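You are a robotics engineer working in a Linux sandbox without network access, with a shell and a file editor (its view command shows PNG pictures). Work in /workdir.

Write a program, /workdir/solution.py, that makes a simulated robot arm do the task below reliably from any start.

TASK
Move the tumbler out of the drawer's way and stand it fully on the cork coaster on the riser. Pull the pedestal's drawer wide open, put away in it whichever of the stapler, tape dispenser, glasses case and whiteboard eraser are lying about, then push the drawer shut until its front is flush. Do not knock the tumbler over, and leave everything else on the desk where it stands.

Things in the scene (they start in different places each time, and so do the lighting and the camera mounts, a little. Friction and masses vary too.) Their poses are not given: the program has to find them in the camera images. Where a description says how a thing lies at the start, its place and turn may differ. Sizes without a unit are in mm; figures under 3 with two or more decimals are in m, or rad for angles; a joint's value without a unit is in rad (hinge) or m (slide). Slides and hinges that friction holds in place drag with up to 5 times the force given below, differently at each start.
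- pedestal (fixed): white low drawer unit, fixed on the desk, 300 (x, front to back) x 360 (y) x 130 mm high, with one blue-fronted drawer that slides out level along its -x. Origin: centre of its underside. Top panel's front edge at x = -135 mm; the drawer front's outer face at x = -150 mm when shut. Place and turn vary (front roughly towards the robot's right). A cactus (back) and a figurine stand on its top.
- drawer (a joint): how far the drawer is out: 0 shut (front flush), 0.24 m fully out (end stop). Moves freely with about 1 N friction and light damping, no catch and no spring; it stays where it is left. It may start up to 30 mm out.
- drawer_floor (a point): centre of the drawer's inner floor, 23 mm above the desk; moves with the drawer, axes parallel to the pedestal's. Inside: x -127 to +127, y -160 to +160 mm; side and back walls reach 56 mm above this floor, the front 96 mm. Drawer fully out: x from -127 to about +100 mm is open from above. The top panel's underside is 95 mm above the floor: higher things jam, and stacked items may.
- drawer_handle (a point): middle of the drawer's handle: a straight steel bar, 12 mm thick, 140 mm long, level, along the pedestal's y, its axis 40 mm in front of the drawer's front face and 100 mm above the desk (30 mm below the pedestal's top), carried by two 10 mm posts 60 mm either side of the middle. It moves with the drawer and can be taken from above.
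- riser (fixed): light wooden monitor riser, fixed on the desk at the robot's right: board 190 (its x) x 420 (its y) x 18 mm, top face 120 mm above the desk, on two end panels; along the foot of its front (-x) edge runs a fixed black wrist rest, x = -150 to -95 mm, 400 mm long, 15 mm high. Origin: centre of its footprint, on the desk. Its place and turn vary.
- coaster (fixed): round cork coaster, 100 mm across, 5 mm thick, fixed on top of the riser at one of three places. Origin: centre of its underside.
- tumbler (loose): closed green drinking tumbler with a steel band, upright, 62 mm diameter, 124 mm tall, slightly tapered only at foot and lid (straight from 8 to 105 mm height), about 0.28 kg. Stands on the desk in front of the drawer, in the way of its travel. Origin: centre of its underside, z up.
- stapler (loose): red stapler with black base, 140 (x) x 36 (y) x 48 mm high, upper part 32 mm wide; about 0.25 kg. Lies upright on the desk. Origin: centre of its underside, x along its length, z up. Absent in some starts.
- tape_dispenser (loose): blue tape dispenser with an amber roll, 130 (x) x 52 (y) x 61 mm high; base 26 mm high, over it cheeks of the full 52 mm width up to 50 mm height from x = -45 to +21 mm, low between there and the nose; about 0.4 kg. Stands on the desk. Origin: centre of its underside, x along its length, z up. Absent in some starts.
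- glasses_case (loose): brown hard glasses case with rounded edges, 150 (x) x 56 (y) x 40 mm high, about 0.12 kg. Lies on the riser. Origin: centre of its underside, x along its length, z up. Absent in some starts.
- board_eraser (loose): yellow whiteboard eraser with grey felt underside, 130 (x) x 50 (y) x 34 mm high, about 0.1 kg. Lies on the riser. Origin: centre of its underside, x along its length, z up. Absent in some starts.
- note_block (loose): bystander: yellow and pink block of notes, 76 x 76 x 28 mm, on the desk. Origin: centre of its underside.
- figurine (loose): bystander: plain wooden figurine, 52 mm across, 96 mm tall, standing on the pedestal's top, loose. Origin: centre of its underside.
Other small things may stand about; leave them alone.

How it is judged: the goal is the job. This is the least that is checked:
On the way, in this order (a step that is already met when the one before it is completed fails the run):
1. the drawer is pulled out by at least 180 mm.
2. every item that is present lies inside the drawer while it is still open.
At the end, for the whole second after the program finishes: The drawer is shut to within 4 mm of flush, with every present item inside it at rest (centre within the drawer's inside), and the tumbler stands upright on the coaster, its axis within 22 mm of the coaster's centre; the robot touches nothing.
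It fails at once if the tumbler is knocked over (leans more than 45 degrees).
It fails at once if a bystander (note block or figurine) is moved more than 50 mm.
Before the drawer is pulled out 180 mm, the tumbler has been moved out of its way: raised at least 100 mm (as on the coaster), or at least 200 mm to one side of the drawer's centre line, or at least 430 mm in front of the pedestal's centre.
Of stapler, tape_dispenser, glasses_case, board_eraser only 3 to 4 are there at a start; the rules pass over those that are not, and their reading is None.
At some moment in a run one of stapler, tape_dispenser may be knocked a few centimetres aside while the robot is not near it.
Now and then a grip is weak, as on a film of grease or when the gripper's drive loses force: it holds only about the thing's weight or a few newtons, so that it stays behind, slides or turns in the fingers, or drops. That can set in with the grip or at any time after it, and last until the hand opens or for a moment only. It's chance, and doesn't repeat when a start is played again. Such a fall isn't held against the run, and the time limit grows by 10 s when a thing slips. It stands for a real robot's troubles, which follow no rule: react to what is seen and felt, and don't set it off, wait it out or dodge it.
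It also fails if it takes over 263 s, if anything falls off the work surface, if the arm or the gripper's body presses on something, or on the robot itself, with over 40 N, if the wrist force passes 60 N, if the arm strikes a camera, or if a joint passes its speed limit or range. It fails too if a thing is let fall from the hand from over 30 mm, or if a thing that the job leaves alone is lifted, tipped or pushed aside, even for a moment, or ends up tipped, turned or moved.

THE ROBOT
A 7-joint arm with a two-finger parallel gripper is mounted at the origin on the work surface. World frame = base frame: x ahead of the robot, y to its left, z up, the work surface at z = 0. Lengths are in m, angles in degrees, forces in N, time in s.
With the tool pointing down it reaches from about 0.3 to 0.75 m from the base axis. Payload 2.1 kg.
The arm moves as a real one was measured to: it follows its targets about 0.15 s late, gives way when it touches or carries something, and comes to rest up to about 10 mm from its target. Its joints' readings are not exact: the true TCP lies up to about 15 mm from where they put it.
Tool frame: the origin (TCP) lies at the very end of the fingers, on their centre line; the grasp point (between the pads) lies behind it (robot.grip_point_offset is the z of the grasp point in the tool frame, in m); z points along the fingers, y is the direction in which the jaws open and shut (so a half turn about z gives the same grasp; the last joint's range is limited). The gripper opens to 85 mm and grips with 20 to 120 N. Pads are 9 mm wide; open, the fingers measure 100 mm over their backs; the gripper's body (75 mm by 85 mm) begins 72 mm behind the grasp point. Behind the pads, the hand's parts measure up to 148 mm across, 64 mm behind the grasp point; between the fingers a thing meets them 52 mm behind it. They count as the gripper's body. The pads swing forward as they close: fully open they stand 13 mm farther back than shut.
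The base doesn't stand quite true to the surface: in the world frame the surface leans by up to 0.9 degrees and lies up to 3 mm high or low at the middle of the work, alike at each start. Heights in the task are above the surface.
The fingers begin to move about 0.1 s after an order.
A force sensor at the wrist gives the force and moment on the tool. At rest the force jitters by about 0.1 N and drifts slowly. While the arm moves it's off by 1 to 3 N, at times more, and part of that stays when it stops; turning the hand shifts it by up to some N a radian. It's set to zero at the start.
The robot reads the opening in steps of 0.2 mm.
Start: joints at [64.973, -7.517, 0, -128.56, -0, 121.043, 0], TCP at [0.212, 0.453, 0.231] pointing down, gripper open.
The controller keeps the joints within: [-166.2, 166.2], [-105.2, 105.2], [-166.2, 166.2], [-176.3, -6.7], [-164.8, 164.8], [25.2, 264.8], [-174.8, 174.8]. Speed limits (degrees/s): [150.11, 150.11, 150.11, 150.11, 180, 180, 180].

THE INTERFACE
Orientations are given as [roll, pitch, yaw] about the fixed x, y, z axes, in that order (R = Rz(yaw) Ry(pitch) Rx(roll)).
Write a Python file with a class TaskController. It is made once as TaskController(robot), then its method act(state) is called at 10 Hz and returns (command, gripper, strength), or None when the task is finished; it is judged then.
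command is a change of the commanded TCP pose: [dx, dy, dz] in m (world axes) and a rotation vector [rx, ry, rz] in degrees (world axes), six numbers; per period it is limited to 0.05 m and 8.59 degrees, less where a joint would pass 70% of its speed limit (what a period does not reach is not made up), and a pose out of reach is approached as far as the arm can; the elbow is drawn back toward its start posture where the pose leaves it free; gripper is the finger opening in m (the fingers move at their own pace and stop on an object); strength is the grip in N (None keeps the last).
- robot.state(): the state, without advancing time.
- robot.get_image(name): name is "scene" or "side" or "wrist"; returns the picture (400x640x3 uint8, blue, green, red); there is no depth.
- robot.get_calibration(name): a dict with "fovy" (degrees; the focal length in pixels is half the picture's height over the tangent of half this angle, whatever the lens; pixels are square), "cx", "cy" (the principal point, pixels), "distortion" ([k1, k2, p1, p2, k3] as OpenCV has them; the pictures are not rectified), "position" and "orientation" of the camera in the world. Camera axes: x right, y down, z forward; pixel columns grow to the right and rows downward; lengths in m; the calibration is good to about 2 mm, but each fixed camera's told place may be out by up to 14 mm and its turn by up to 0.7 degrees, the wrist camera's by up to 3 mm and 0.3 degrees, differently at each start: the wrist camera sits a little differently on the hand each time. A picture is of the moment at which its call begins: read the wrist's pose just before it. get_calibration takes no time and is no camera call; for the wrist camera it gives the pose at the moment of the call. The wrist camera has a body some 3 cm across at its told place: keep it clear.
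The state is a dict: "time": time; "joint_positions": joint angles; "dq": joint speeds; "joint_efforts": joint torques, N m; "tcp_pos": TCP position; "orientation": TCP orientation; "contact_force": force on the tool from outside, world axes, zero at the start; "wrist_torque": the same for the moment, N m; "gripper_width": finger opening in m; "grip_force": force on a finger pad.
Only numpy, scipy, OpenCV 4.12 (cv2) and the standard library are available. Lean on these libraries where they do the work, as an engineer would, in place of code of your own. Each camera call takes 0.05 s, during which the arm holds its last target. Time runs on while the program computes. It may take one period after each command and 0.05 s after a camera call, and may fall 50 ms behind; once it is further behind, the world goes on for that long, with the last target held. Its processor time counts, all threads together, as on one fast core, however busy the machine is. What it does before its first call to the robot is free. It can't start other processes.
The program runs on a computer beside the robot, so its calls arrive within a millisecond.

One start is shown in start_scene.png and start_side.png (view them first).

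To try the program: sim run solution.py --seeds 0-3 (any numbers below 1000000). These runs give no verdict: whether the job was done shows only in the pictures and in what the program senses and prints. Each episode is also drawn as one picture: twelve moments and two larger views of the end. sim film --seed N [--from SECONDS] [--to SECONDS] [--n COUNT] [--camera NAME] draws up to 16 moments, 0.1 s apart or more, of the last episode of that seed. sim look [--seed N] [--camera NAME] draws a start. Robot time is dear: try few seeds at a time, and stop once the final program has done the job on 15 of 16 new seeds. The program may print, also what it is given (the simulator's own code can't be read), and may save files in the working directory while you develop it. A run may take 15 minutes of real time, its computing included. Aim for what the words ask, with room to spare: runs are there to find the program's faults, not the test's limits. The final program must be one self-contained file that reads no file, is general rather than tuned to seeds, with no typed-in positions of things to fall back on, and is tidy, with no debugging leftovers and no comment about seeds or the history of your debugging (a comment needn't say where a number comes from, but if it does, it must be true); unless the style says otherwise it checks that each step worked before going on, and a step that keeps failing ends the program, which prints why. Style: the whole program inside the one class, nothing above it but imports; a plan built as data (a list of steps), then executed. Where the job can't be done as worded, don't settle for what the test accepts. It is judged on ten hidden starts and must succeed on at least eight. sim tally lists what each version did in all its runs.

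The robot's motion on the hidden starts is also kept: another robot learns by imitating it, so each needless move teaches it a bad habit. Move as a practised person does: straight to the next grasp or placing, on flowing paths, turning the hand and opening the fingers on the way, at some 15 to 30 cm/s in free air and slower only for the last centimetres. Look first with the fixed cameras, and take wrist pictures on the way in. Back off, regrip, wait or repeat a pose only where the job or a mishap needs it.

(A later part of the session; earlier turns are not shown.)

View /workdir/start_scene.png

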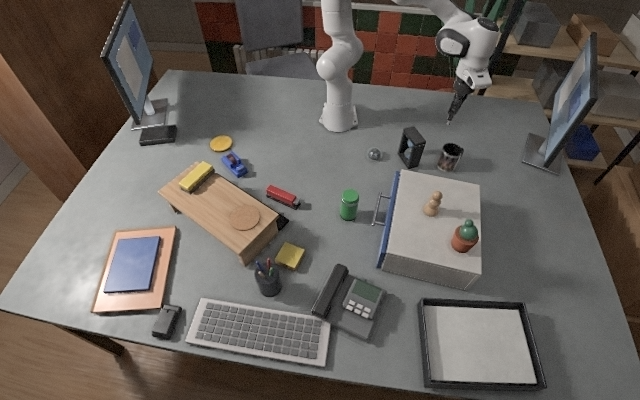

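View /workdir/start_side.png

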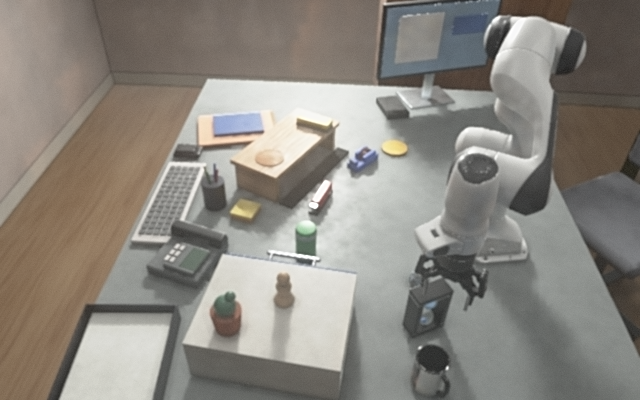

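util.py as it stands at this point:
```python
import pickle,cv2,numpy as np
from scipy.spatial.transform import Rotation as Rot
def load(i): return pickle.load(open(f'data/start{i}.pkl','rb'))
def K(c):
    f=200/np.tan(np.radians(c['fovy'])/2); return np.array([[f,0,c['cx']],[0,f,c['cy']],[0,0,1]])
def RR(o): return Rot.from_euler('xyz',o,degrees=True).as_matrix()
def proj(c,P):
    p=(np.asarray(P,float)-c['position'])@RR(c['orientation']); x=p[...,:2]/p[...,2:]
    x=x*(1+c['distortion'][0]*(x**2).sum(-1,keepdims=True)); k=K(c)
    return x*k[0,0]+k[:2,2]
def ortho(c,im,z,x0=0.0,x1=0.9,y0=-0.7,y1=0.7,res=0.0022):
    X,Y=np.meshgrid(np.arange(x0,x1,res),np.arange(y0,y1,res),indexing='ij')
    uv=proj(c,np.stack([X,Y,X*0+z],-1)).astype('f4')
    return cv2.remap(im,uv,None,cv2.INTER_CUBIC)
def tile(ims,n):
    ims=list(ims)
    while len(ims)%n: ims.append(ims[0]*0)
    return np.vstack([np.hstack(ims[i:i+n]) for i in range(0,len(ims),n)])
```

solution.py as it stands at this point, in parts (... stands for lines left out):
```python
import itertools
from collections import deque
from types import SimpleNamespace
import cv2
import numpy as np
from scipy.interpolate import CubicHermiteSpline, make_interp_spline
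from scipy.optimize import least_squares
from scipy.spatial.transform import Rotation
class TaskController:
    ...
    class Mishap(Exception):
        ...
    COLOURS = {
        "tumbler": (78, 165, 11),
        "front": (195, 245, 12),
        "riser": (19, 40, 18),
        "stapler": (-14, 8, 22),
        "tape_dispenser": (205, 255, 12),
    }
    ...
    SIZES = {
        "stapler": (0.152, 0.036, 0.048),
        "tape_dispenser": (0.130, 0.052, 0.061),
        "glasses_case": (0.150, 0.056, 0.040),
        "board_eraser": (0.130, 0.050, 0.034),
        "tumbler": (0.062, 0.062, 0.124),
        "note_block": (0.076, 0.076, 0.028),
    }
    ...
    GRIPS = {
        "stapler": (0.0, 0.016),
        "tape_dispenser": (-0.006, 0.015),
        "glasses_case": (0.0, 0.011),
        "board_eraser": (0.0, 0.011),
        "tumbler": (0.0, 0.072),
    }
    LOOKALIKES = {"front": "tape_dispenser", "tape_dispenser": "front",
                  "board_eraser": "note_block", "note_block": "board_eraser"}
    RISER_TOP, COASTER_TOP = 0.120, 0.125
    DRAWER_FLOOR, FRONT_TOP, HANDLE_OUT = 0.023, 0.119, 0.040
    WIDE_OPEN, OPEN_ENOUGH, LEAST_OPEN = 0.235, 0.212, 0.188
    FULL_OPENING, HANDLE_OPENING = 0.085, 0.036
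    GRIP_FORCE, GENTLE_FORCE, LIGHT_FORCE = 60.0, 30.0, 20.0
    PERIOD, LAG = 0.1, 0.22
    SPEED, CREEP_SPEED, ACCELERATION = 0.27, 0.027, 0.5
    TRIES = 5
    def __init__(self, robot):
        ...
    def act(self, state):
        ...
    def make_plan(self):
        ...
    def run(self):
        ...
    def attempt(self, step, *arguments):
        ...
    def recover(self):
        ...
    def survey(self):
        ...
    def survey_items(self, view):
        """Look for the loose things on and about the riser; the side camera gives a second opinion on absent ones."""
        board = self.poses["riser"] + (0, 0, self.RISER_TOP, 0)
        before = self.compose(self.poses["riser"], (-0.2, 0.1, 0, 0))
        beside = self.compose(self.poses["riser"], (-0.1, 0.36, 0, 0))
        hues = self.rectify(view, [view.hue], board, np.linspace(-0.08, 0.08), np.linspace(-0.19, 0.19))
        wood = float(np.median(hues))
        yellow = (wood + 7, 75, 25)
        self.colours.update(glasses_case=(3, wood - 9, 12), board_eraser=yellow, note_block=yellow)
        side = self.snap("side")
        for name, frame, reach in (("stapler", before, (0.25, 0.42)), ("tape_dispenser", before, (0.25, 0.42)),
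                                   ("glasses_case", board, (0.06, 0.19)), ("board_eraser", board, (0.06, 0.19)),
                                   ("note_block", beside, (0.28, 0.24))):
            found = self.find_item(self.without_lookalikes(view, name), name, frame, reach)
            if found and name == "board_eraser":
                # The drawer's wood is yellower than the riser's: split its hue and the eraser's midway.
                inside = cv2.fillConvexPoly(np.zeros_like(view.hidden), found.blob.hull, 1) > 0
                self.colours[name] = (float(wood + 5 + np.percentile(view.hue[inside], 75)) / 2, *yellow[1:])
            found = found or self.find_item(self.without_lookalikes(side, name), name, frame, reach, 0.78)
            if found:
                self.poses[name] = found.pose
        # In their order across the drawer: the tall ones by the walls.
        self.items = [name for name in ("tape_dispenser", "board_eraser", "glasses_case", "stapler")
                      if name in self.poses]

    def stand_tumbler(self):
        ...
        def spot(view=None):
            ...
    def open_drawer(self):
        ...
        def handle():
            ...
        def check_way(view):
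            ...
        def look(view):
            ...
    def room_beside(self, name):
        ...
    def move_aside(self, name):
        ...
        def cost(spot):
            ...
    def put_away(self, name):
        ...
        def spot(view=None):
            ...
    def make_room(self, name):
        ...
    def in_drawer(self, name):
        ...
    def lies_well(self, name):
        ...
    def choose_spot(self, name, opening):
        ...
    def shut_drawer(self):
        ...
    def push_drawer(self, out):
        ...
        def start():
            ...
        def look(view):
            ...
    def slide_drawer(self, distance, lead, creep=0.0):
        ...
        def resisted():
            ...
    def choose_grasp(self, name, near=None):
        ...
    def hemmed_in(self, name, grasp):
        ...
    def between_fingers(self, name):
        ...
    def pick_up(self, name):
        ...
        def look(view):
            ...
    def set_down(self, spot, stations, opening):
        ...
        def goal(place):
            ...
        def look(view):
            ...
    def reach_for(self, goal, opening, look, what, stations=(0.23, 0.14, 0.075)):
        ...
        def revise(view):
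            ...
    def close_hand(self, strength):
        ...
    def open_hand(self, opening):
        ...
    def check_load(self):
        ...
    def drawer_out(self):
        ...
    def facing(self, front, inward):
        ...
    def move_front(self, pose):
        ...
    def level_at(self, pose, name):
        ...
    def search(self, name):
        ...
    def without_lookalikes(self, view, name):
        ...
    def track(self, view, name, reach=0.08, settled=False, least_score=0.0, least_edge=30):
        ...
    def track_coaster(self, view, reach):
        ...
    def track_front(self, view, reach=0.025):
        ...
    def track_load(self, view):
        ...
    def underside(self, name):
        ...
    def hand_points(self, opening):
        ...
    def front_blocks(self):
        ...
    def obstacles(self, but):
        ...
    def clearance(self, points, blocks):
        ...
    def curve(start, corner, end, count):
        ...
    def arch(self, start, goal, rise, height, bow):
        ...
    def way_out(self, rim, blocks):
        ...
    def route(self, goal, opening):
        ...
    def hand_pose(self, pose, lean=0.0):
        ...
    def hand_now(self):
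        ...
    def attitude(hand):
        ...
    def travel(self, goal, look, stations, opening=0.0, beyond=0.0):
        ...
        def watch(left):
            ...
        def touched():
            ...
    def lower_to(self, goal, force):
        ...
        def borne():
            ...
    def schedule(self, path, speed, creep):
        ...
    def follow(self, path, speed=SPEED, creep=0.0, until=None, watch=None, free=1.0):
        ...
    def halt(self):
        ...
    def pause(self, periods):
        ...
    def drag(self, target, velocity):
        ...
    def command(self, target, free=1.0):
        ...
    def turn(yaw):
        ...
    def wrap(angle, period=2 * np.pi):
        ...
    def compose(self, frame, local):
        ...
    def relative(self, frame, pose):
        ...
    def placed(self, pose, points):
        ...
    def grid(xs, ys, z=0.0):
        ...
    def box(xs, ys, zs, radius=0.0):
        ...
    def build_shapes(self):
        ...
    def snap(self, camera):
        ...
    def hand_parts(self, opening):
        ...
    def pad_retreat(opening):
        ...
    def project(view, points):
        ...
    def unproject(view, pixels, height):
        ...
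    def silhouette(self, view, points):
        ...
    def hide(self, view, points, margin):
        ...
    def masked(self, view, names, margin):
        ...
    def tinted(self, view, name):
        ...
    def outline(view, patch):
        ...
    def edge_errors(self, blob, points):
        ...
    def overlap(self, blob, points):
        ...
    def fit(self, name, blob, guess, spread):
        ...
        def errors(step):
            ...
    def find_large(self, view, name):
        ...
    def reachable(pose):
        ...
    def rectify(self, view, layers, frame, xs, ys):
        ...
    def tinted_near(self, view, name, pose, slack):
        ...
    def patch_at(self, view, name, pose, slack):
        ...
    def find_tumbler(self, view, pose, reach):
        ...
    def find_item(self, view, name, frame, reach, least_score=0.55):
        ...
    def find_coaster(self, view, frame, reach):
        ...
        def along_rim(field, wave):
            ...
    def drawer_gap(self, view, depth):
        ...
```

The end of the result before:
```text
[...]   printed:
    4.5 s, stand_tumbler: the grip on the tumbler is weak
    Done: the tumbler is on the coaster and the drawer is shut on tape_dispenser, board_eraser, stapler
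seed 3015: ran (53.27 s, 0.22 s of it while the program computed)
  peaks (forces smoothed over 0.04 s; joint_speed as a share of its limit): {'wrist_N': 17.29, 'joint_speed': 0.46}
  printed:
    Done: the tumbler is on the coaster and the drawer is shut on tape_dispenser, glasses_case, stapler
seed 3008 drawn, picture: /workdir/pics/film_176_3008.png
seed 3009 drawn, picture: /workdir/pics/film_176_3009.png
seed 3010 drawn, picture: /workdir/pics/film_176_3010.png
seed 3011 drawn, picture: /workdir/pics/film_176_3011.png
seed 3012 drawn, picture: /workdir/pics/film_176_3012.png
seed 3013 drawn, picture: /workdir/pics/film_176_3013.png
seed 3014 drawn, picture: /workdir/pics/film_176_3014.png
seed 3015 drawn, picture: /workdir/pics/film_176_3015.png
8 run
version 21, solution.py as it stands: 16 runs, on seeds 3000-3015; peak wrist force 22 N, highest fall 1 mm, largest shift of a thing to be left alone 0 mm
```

```bash
cd /workdir && python3 - <<'E'
import cv2,glob,numpy as np
seeds=[s for s in range(3000,3016) if s not in (3010,)]
for k in range(0,15,4):
    rows=[]
    for s in seeds[k:k+4]:
        im=cv2.imread(glob.glob(f'pics/film_*_{s}.png')[0])
        def cell(i): 
            c=im[(i//4)*225:(i//4+1)*225,(i%4)*300:(i%4+1)*300][55:185,60:260]
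            return cv2.resize(c,(480,312),interpolation=cv2.INTER_CUBIC)
        big=cv2.resize(im[675:,:600],(416,312))
        r=np.hstack([cell(0),cell(10),cell(11),big]); cv2.putText(r,str(s),(5,25),0,0.9,(0,255,255),2); rows.append(r)
    cv2.imwrite(f'end{k//4}.png',np.vstack(rows))
E
sim look --seed 3010 --camera scene; cat t1.py
```

View /workdir/end0.png

View /workdir/end1.png

View /workdir/end2.png

View /workdir/end3.png

```text
picture: /workdir/pics/look_1.png
from util import *
import time,sys
exec(open('dev.py').read())
np.set_printoptions(precision=0,suppress=True,linewidth=220)
class R:
    def __init__(s,d): s.d=d
    def get_calibration(s,n): return s.d[n][0]
    def get_image(s,n): return s.d[n][1]
    def state(s): return s.d['st']
U=np.array([1e3,1e3,1e3,57.3]); ims=[]
TaskController.log=lambda *a:0
for i in range(int(sys.argv[1]),int(sys.argv[2])):
    d=load(i);c=TaskController(R(d));c.act(d['st']);P=c.poses
    b,sc=c.dbg; j=np.argmax(sc.max(0)); sc=sc.copy(); sc[:,max(0,j-20):j+20]=0
    far=max(np.hypot(*c.compose(P['front'],(-.1,y,0,0))[:2]) for y in c.slots.values())
    print(i,''.join(n[0] for n in c.items).ljust(4),'co %.2f %.2f'%(b,sc.max()),(c.relative(P['riser'],P['coaster'])*U)[:2],P['front']*U,'far %.2f'%far,'room %.3f'%min(map(c.room_beside,c.items)),'note %.3f'%c.room_beside('note_block') if 'note_block' in P else None)
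```

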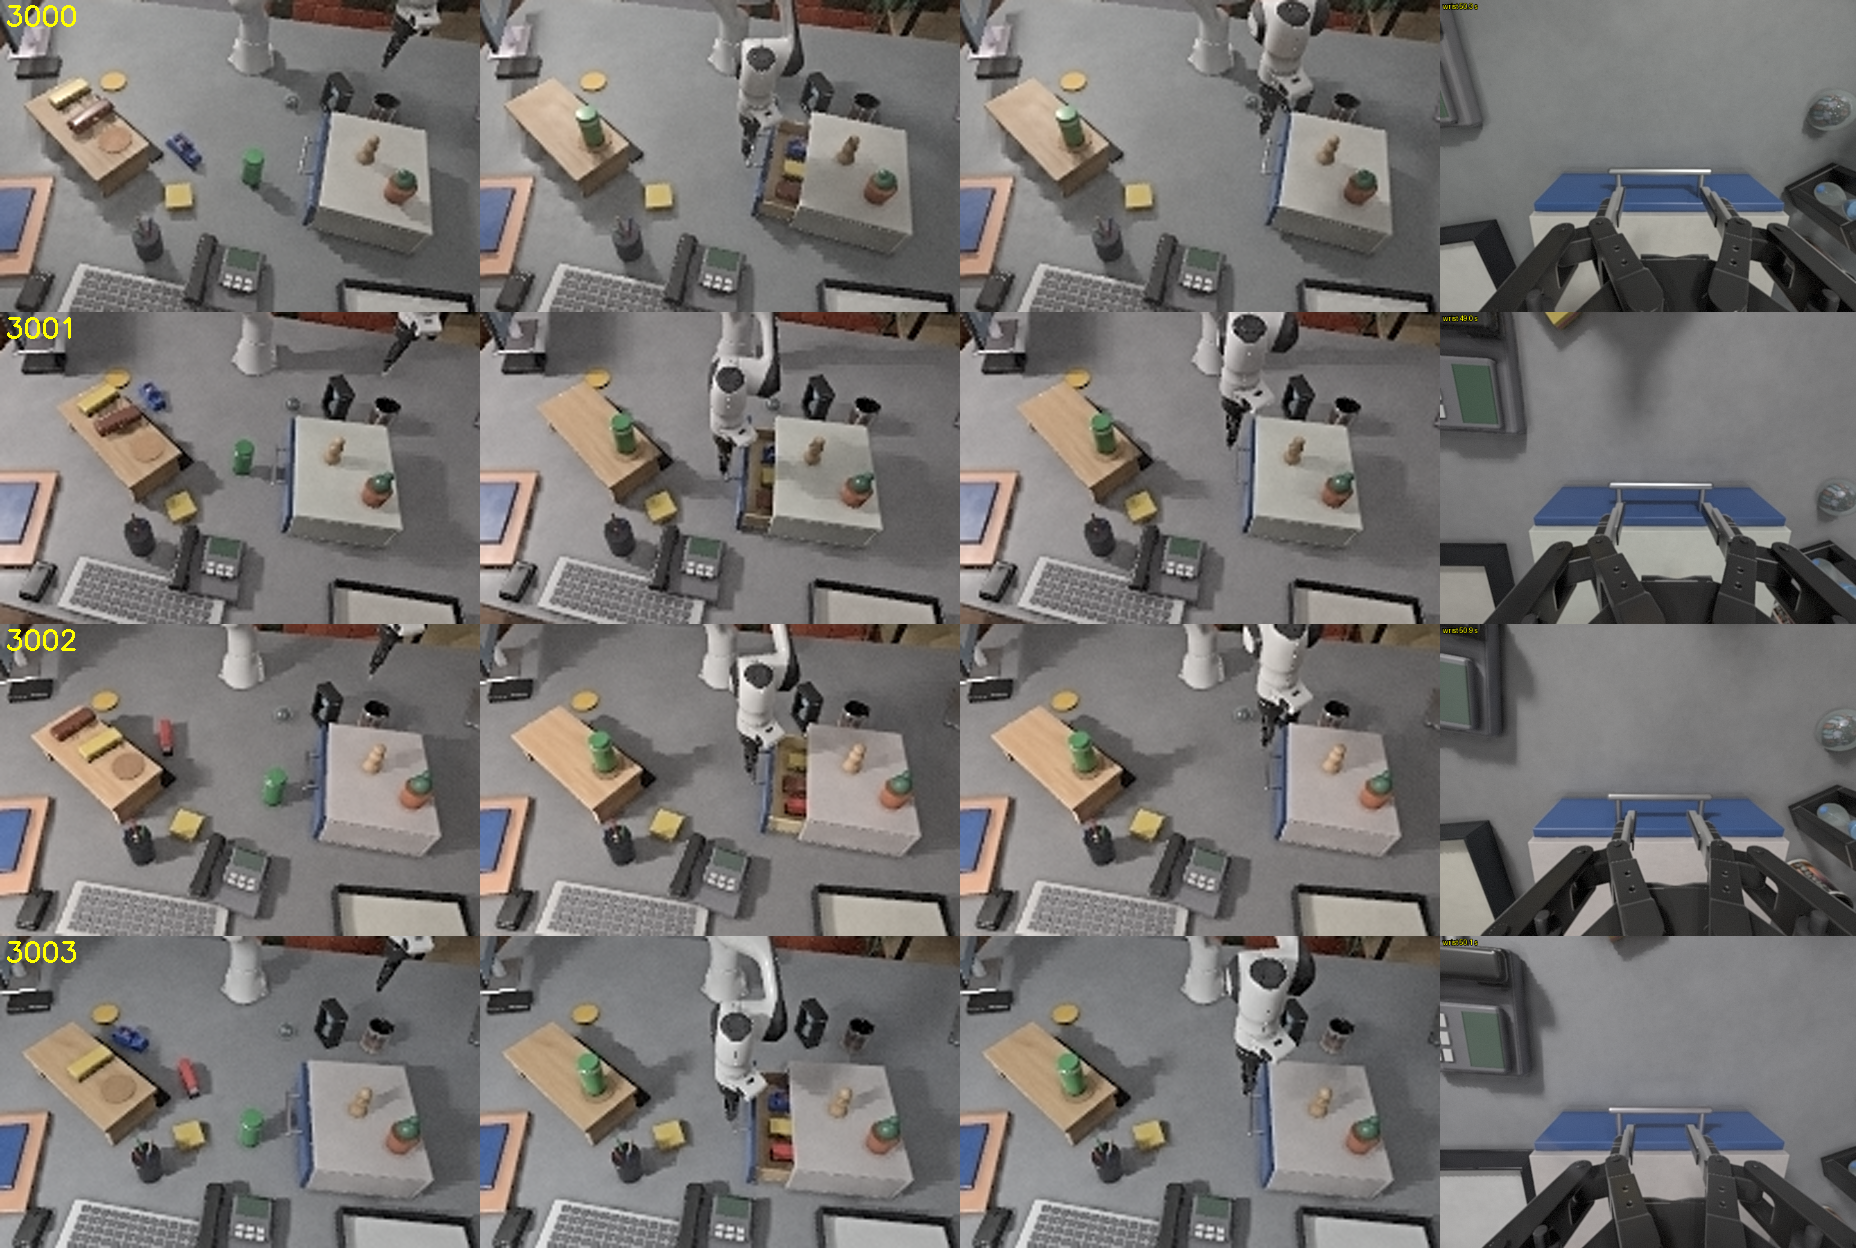

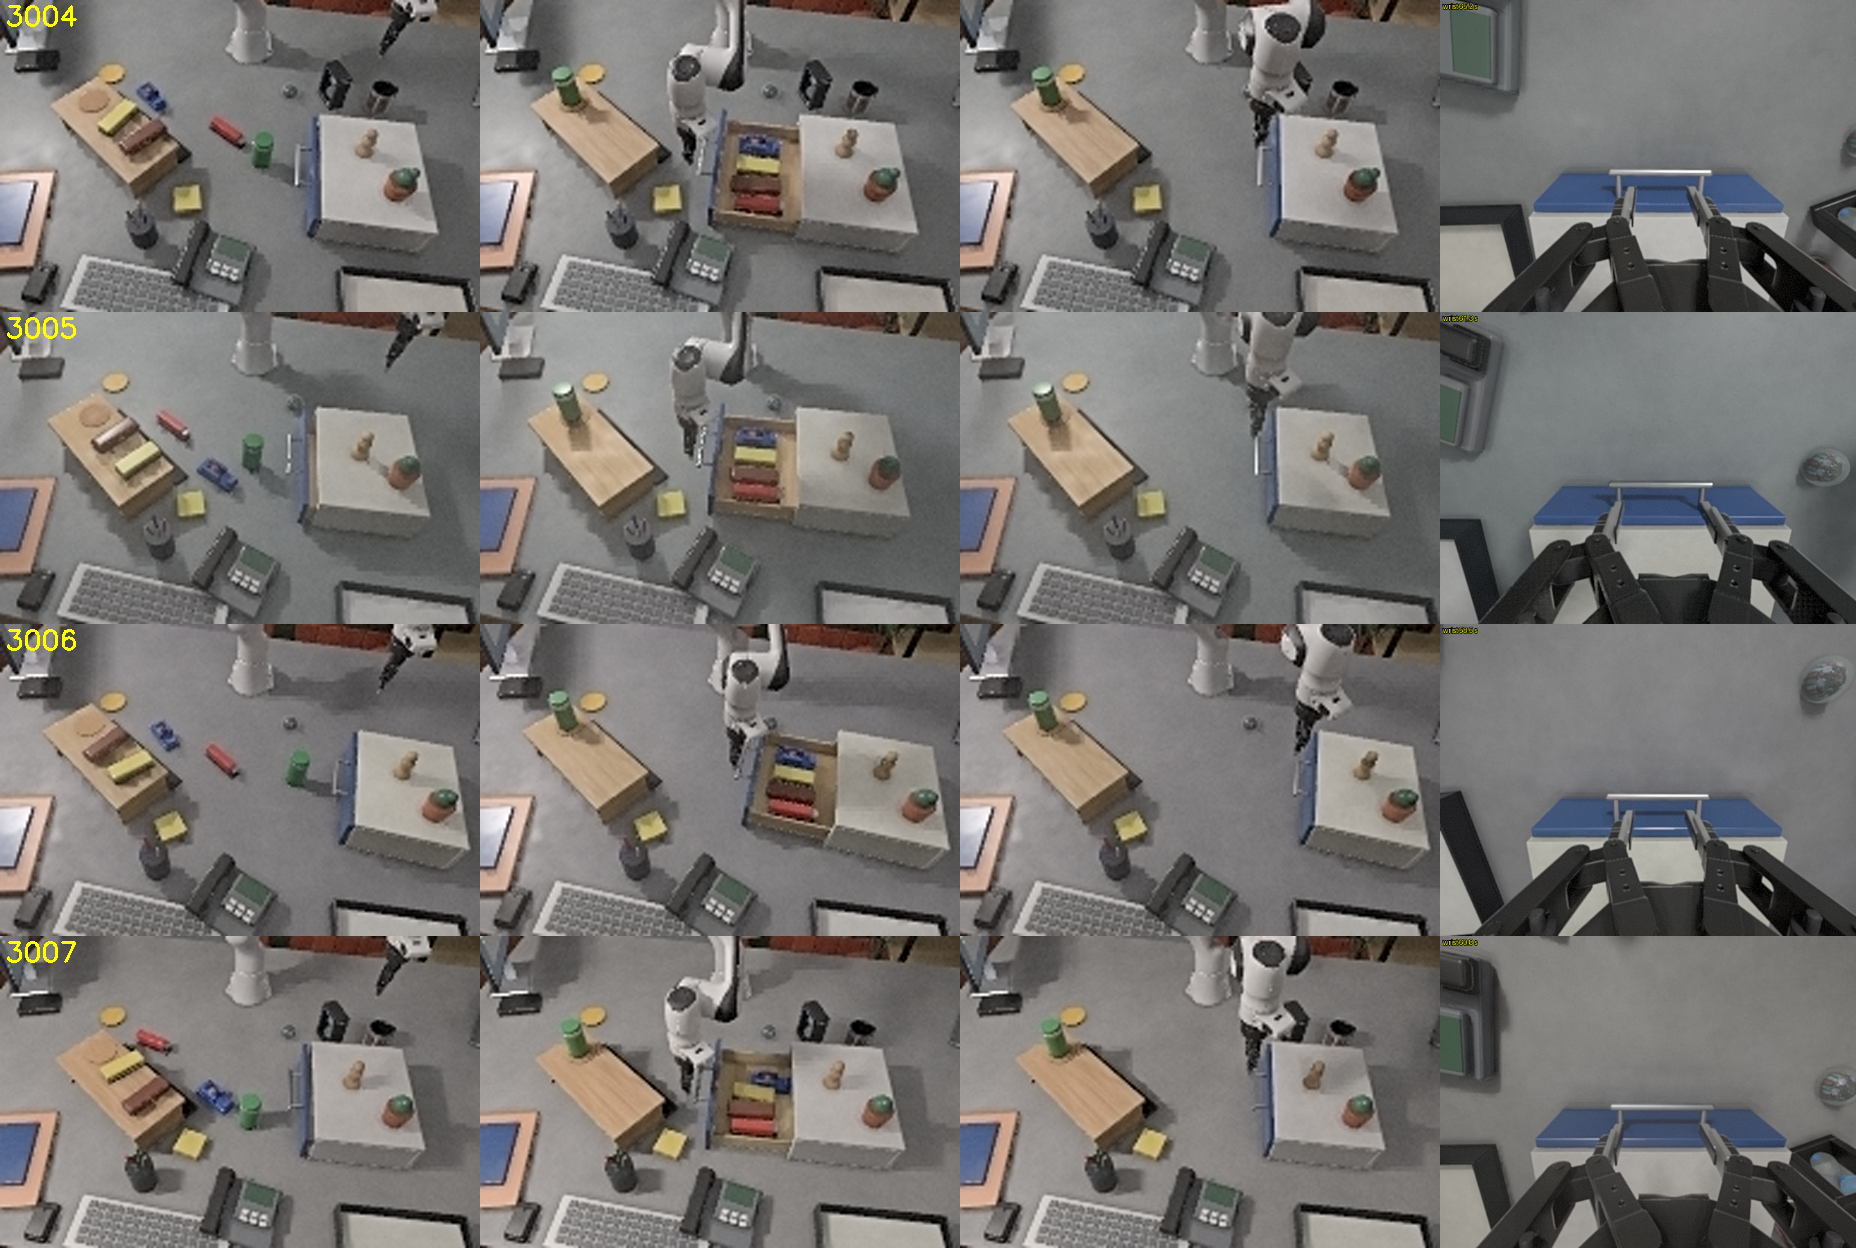

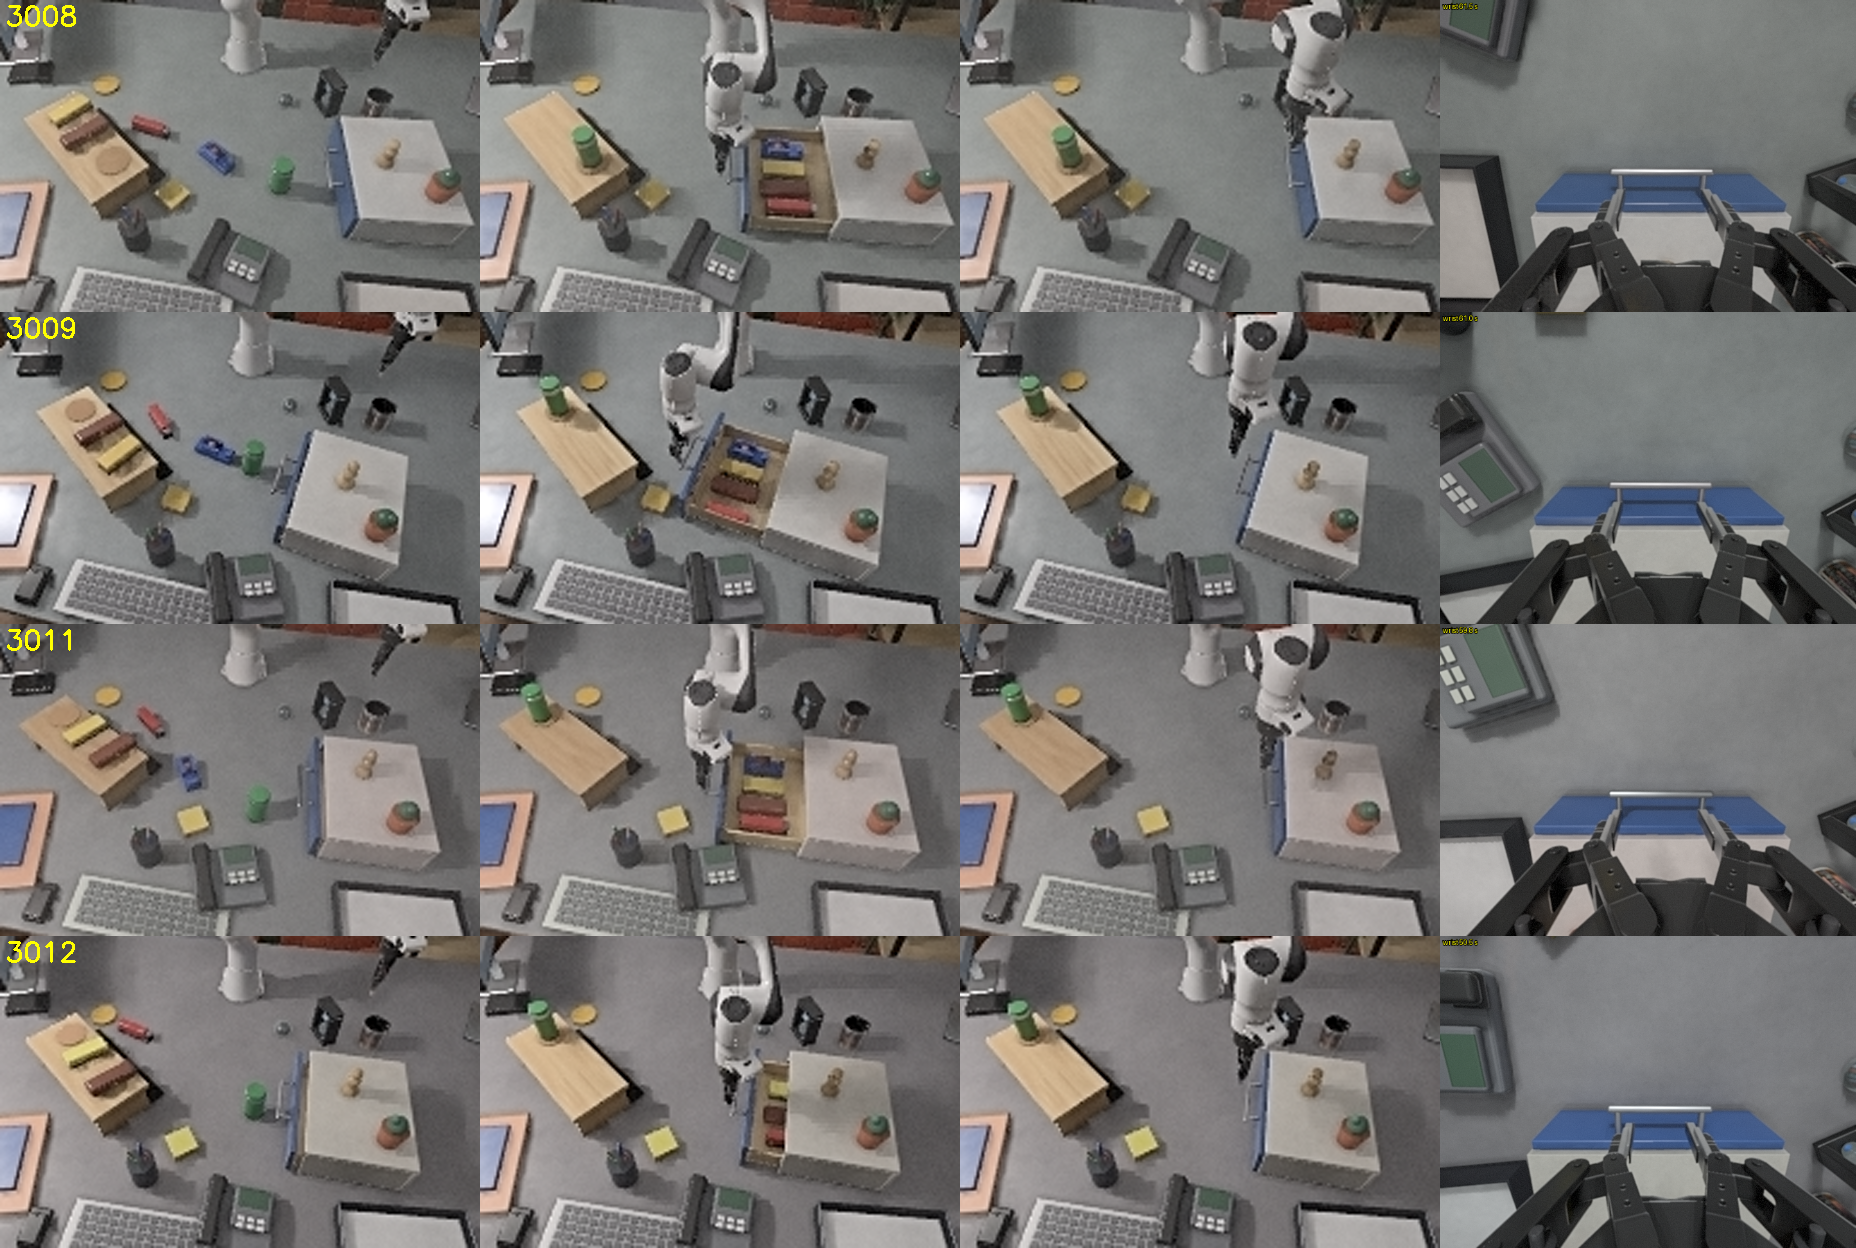

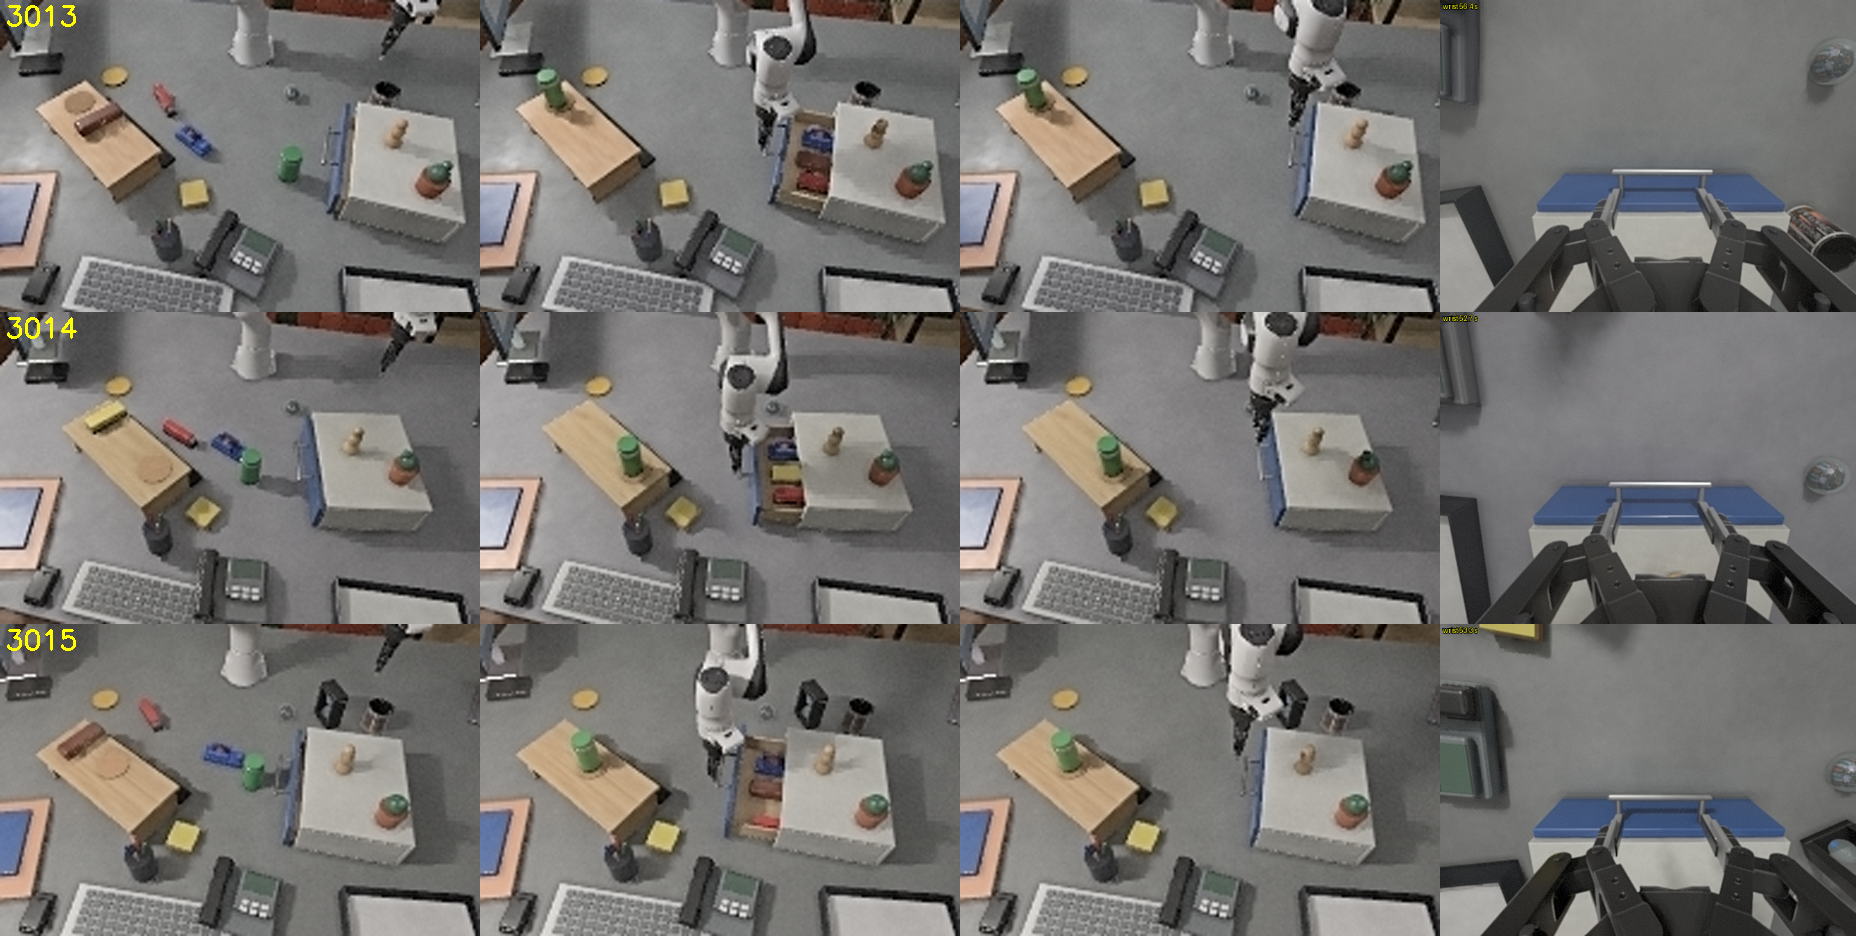

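View /workdir/pics/look_1.png

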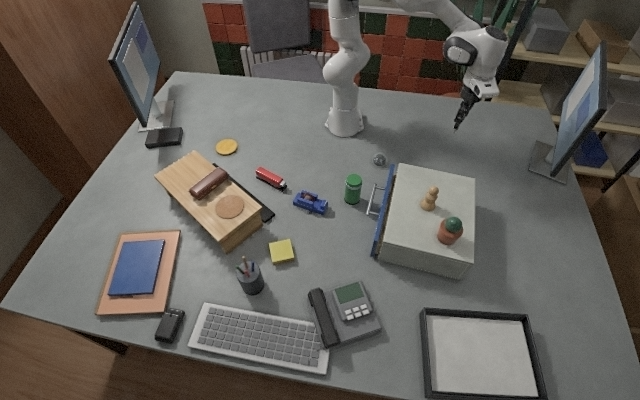

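```bash
cd /workdir && cat > t9.py <<'E'
from util import *
exec(open('solution.py').read())
np.set_printoptions(precision=3,suppress=True,linewidth=200)
im=cv2.imread('pics/look_1.png')
class R:
    def __init__(s,d): s.d=d
    def get_calibration(s,n): return s.d[n][0]
    def get_image(s,n): return im if n=='scene' else np.full_like(im,120)
    def state(s): return s.d['st']
for i in range(6):
    d=load(i);c=TaskController(R(d));c.act(d['st']);v=c.snap('scene')
    print(i,c.colours['glasses_case'],{k:c.project(v,p[:3]+(0,0,.02*(k!='coaster'))).round() if p is not None else None for k,p in c.poses.items() if k in('glasses_case','board_eraser','coaster','riser')})
print('hue coaster',np.median(v.hue[202:212,222:238]),'case',np.median(v.hue[181:190,203:213]))
E
python3 t9.py
```

```text
0 (3, 19.843952178955078, 12) {'riser': array([212., 205.]), 'glasses_case': array([210., 182.]), 'coaster': array([230., 206.])}
1 (3, 19.911880493164062, 12) {'riser': array([211., 204.]), 'glasses_case': array([208., 183.]), 'coaster': array([230., 206.])}
2 (3, 19.870166778564453, 12) {'riser': array([212., 205.]), 'glasses_case': array([210., 182.]), 'coaster': array([230., 206.])}
3 (3, 19.879497528076172, 12) {'riser': array([212., 205.]), 'glasses_case': array([210., 182.]), 'coaster': array([230., 206.])}
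4 (3, 19.72265625, 12) {'riser': array([212., 205.]), 'glasses_case': array([210., 182.]), 'coaster': array([230., 205.])}
5 (3, 19.888668060302734, 12) {'riser': array([212., 205.]), 'glasses_case': array([209., 183.]), 'coaster': array([230., 206.])}
hue coaster 25.381157 case 11.636124
```

```bash
cd /workdir && sim look --seed 3010 --camera side && sed -i "s#np.full_like(im,120)#cv2.imread('pics/look_2.png')#" t9.py && cat >> t9.py <<'E'
for i in range(30):
    d=load(i);c=TaskController(R(d));c.act(d['st']);s=c.snap('side');v=c.snap('scene')
    b=c.poses['riser']+(0,0,.12,0)
    f=c.find_item(s,'board_eraser',b,(.06,.19),.3);g=c.find_item(v,'board_eraser',b,(.06,.19),.3)
    print(i,c.items,c.poses['coaster'] is not None,f and round(f.score,2),g and round(g.score,2),c.poses['riser'])
E
python3 t9.py
```

View /workdir/pics/look_2.png

```text
picture: /workdir/pics/look_2.png
0.0 s, survey: cannot see the coaster
0 (3, 19.843952178955078, 12) {'riser': array([212., 205.]), 'glasses_case': array([210., 182.]), 'board_eraser': array([228., 209.]), 'coaster': None}
0.0 s, survey: cannot see the coaster
1 (3, 19.911880493164062, 12) {'riser': array([211., 204.]), 'glasses_case': array([208., 183.]), 'board_eraser': array([219., 202.]), 'coaster': None}
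0.0 s, survey: cannot see the coaster
2 (3, 19.870166778564453, 12) {'riser': array([212., 205.]), 'glasses_case': array([210., 182.]), 'board_eraser': array([223., 210.]), 'coaster': None}
3 (3, 19.879497528076172, 12) {'riser': array([212., 205.]), 'glasses_case': array([210., 182.]), 'board_eraser': array([209., 199.]), 'coaster': array([230., 206.])}
0.0 s, survey: cannot see the coaster
4 (3, 19.72265625, 12) {'riser': array([212., 205.]), 'glasses_case': array([210., 182.]), 'board_eraser': array([219., 206.]), 'coaster': None}
0.0 s, survey: cannot see the coaster
5 (3, 19.888668060302734, 12) {'riser': array([212., 205.]), 'glasses_case': array([209., 183.]), 'board_eraser': array([218., 201.]), 'coaster': None}
hue coaster 25.381157 case 11.636124
0.0 s, survey: cannot see the coaster
0 ['tape_dispenser', 'board_eraser', 'glasses_case', 'stapler'] False 0.84 None [ 0.564 -0.434  0.     5.715]
0.0 s, survey: cannot see the coaster
1 ['tape_dispenser', 'board_eraser', 'glasses_case', 'stapler'] False 0.84 None [ 0.566 -0.418  0.     5.655]
0.0 s, survey: cannot see the coaster
2 ['tape_dispenser', 'board_eraser', 'glasses_case', 'stapler'] False 0.82 None [ 0.588 -0.438  0.     5.712]
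3 ['tape_dispenser', 'board_eraser', 'glasses_case', 'stapler'] True 0.83 None [ 0.59  -0.448  0.     5.706]
0.0 s, survey: cannot see the coaster
4 ['tape_dispenser', 'board_eraser', 'glasses_case', 'stapler'] False 0.83 None [ 0.537 -0.431  0.     5.697]
0.0 s, survey: cannot see the coaster
5 ['tape_dispenser', 'board_eraser', 'glasses_case', 'stapler'] False 0.85 None [ 0.589 -0.448  0.     5.727]
6 ['tape_dispenser', 'board_eraser', 'glasses_case', 'stapler'] True 0.85 None [ 0.572 -0.428  0.     5.697]
0.0 s, survey: cannot see the coaster
7 ['tape_dispenser', 'board_eraser', 'glasses_case', 'stapler'] False 0.82 None [ 0.553 -0.439  0.     5.672]
0.0 s, survey: cannot see the coaster
8 ['tape_dispenser', 'board_eraser', 'glasses_case', 'stapler'] False 0.85 None [ 0.559 -0.461  0.     5.695]
0.0 s, survey: cannot see the coaster
9 ['tape_dispenser', 'board_eraser', 'glasses_case', 'stapler'] False 0.85 None [ 0.575 -0.419  0.     5.707]
0.0 s, survey: cannot see the coaster
10 ['tape_dispenser', 'board_eraser', 'glasses_case', 'stapler'] False 0.84 None [ 0.603 -0.412  0.     5.702]
0.0 s, survey: cannot see the coaster
11 ['tape_dispenser', 'board_eraser', 'glasses_case', 'stapler'] False 0.82 None [ 0.566 -0.443  0.     5.734]
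0.0 s, survey: cannot see the coaster
12 ['tape_dispenser', 'board_eraser', 'glasses_case', 'stapler'] False 0.84 None [ 0.599 -0.449  0.     5.748]
0.0 s, survey: cannot see the coaster
13 ['tape_dispenser', 'board_eraser', 'glasses_case', 'stapler'] False 0.85 None [ 0.543 -0.442  0.     5.683]
14 ['tape_dispenser', 'board_eraser', 'glasses_case', 'stapler'] True 0.84 None [ 0.599 -0.419  0.     5.708]
0.0 s, survey: cannot see the coaster
15 ['tape_dispenser', 'board_eraser', 'glasses_case', 'stapler'] False 0.84 None [ 0.571 -0.415  0.     5.666]
0.0 s, survey: cannot see the coaster
16 ['tape_dispenser', 'board_eraser', 'glasses_case', 'stapler'] False 0.83 None [ 0.58  -0.428  0.     5.68 ]
0.0 s, survey: cannot see the coaster
17 ['tape_dispenser', 'board_eraser', 'glasses_case', 'stapler'] False 0.83 None [ 0.559 -0.434  0.     5.68 ]
0.0 s, survey: cannot see the coaster
18 ['tape_dispenser', 'board_eraser', 'glasses_case', 'stapler'] False 0.83 None [ 0.577 -0.428  0.     5.696]
0.0 s, survey: cannot see the coaster
19 ['tape_dispenser', 'board_eraser', 'glasses_case', 'stapler'] False 0.83 None [ 0.553 -0.438  0.     5.706]
0.0 s, survey: cannot see the coaster
20 ['tape_dispenser', 'board_eraser', 'glasses_case', 'stapler'] False 0.84 None [ 0.569 -0.438  0.     5.665]
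0.0 s, survey: cannot see the coaster
21 ['tape_dispenser', 'board_eraser', 'glasses_case', 'stapler'] False 0.85 None [ 0.557 -0.429  0.     5.654]
0.0 s, survey: cannot see the coaster
22 ['tape_dispenser', 'board_eraser', 'glasses_case', 'stapler'] False 0.82 None [ 0.562 -0.451  0.     5.732]
0.0 s, survey: cannot see the coaster
23 ['tape_dispenser', 'board_eraser', 'glasses_case', 'stapler'] False 0.83 None [ 0.557 -0.443  0.     5.744]
0.0 s, survey: cannot see the coaster
24 ['tape_dispenser', 'board_eraser', 'glasses_case', 'stapler'] False 0.83 None [ 0.588 -0.431  0.     5.712]
0.0 s, survey: cannot see the coaster
25 ['tape_dispenser', 'board_eraser', 'glasses_case', 'stapler'] False 0.82 None [ 0.577 -0.446  0.     5.747]
0.0 s, survey: cannot see the coaster
26 ['tape_dispenser', 'board_eraser', 'glasses_case', 'stapler'] False 0.85 None [ 0.567 -0.446  0.     5.698]
0.0 s, survey: cannot see the coaster
27 ['tape_dispenser', 'board_eraser', 'glasses_case', 'stapler'] False 0.82 None [ 0.584 -0.441  0.     5.741]
0.0 s, survey: cannot see the coaster
28 ['tape_dispenser', 'board_eraser', 'glasses_case', 'stapler'] False 0.83 None [ 0.541 -0.406  0.     5.696]
0.0 s, survey: cannot see the coaster
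29 ['tape_dispenser', 'board_eraser', 'glasses_case', 'stapler'] False 0.82 None [ 0.58  -0.472  0.     5.723]
```

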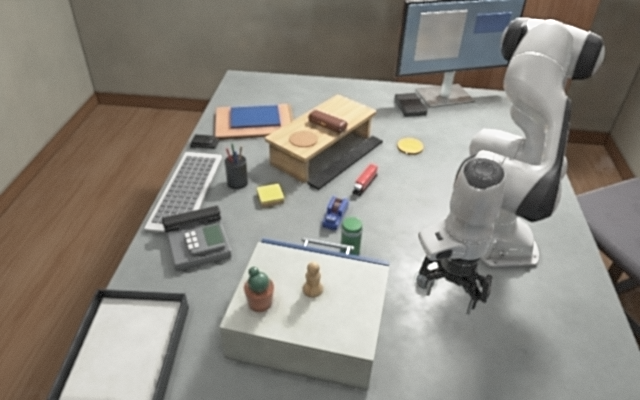

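```bash
cd /workdir && cat > t10.py <<'E'
from util import *
src=open('solution.py').read()
old='            found = found or self.find_item(self.without_lookalikes(side'
assert old in src
alt=src.replace(old,'            if frame is not board:\n    '+old)
A,B={},{};exec(src,A);exec(alt,B)
class R:
    def __init__(s,d,ims=None): s.d=d;s.ims=ims
    def get_calibration(s,n): return s.d[n][0]
    def get_image(s,n): return s.ims[n] if s.ims else s.d[n][1]
    def state(s): return s.d['st']
def go(M,d,ims=None):
    c=M['TaskController'](R(d,ims));c.act(d['st']);return c.items,c.poses.get('coaster') is not None
bad=diff=0;two=[]
for i in range(100):
    d=load(i);a,b=go(A,d),go(B,d);bad+=not a[1];diff+=a!=b
    if a!=b: print(i,a,b)
    if len(a[0])<3: two.append(i)
print('survey failures',bad,'changed by fix',diff,'two-item',two)
ims={'scene':cv2.imread('pics/look_1.png'),'side':cv2.imread('pics/look_2.png')}
print('3010 with fix',go(B,load(0),ims))
E
python3 t10.py; md5sum solution.py; sim tally | tail -1
```

```text
70 (['tape_dispenser', 'board_eraser', 'glasses_case', 'stapler'], True) (['tape_dispenser', 'glasses_case', 'stapler'], True)
survey failures 0 changed by fix 1 two-item [2, 85]
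3010 with fix (['tape_dispenser', 'glasses_case', 'stapler'], True)
13b88b78e456f285ff6da91f894abf91  solution.py
version 21, solution.py as it stands: 16 runs, on seeds 3000-3015; peak wrist force 22 N, highest fall 1 mm, largest shift of a thing to be left alone 0 mm
```

```bash
cd /workdir && python3 - <<'E'
from util import *
import cv2,numpy as np
d=load(70)
cv2.imwrite('a.png',np.hstack([cv2.resize(d['scene'][1][110:290,120:360],None,fx=3,fy=3),cv2.resize(d['side'][1][60:240,200:440],None,fx=3,fy=3)]))
E
```

View /workdir/a.png

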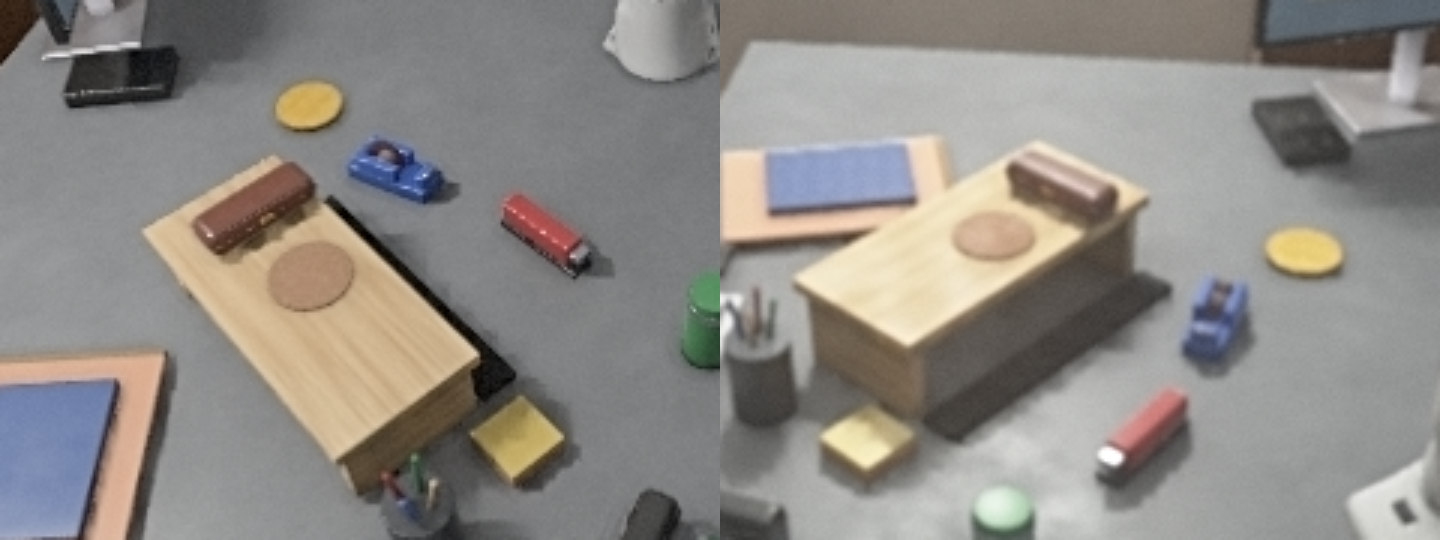

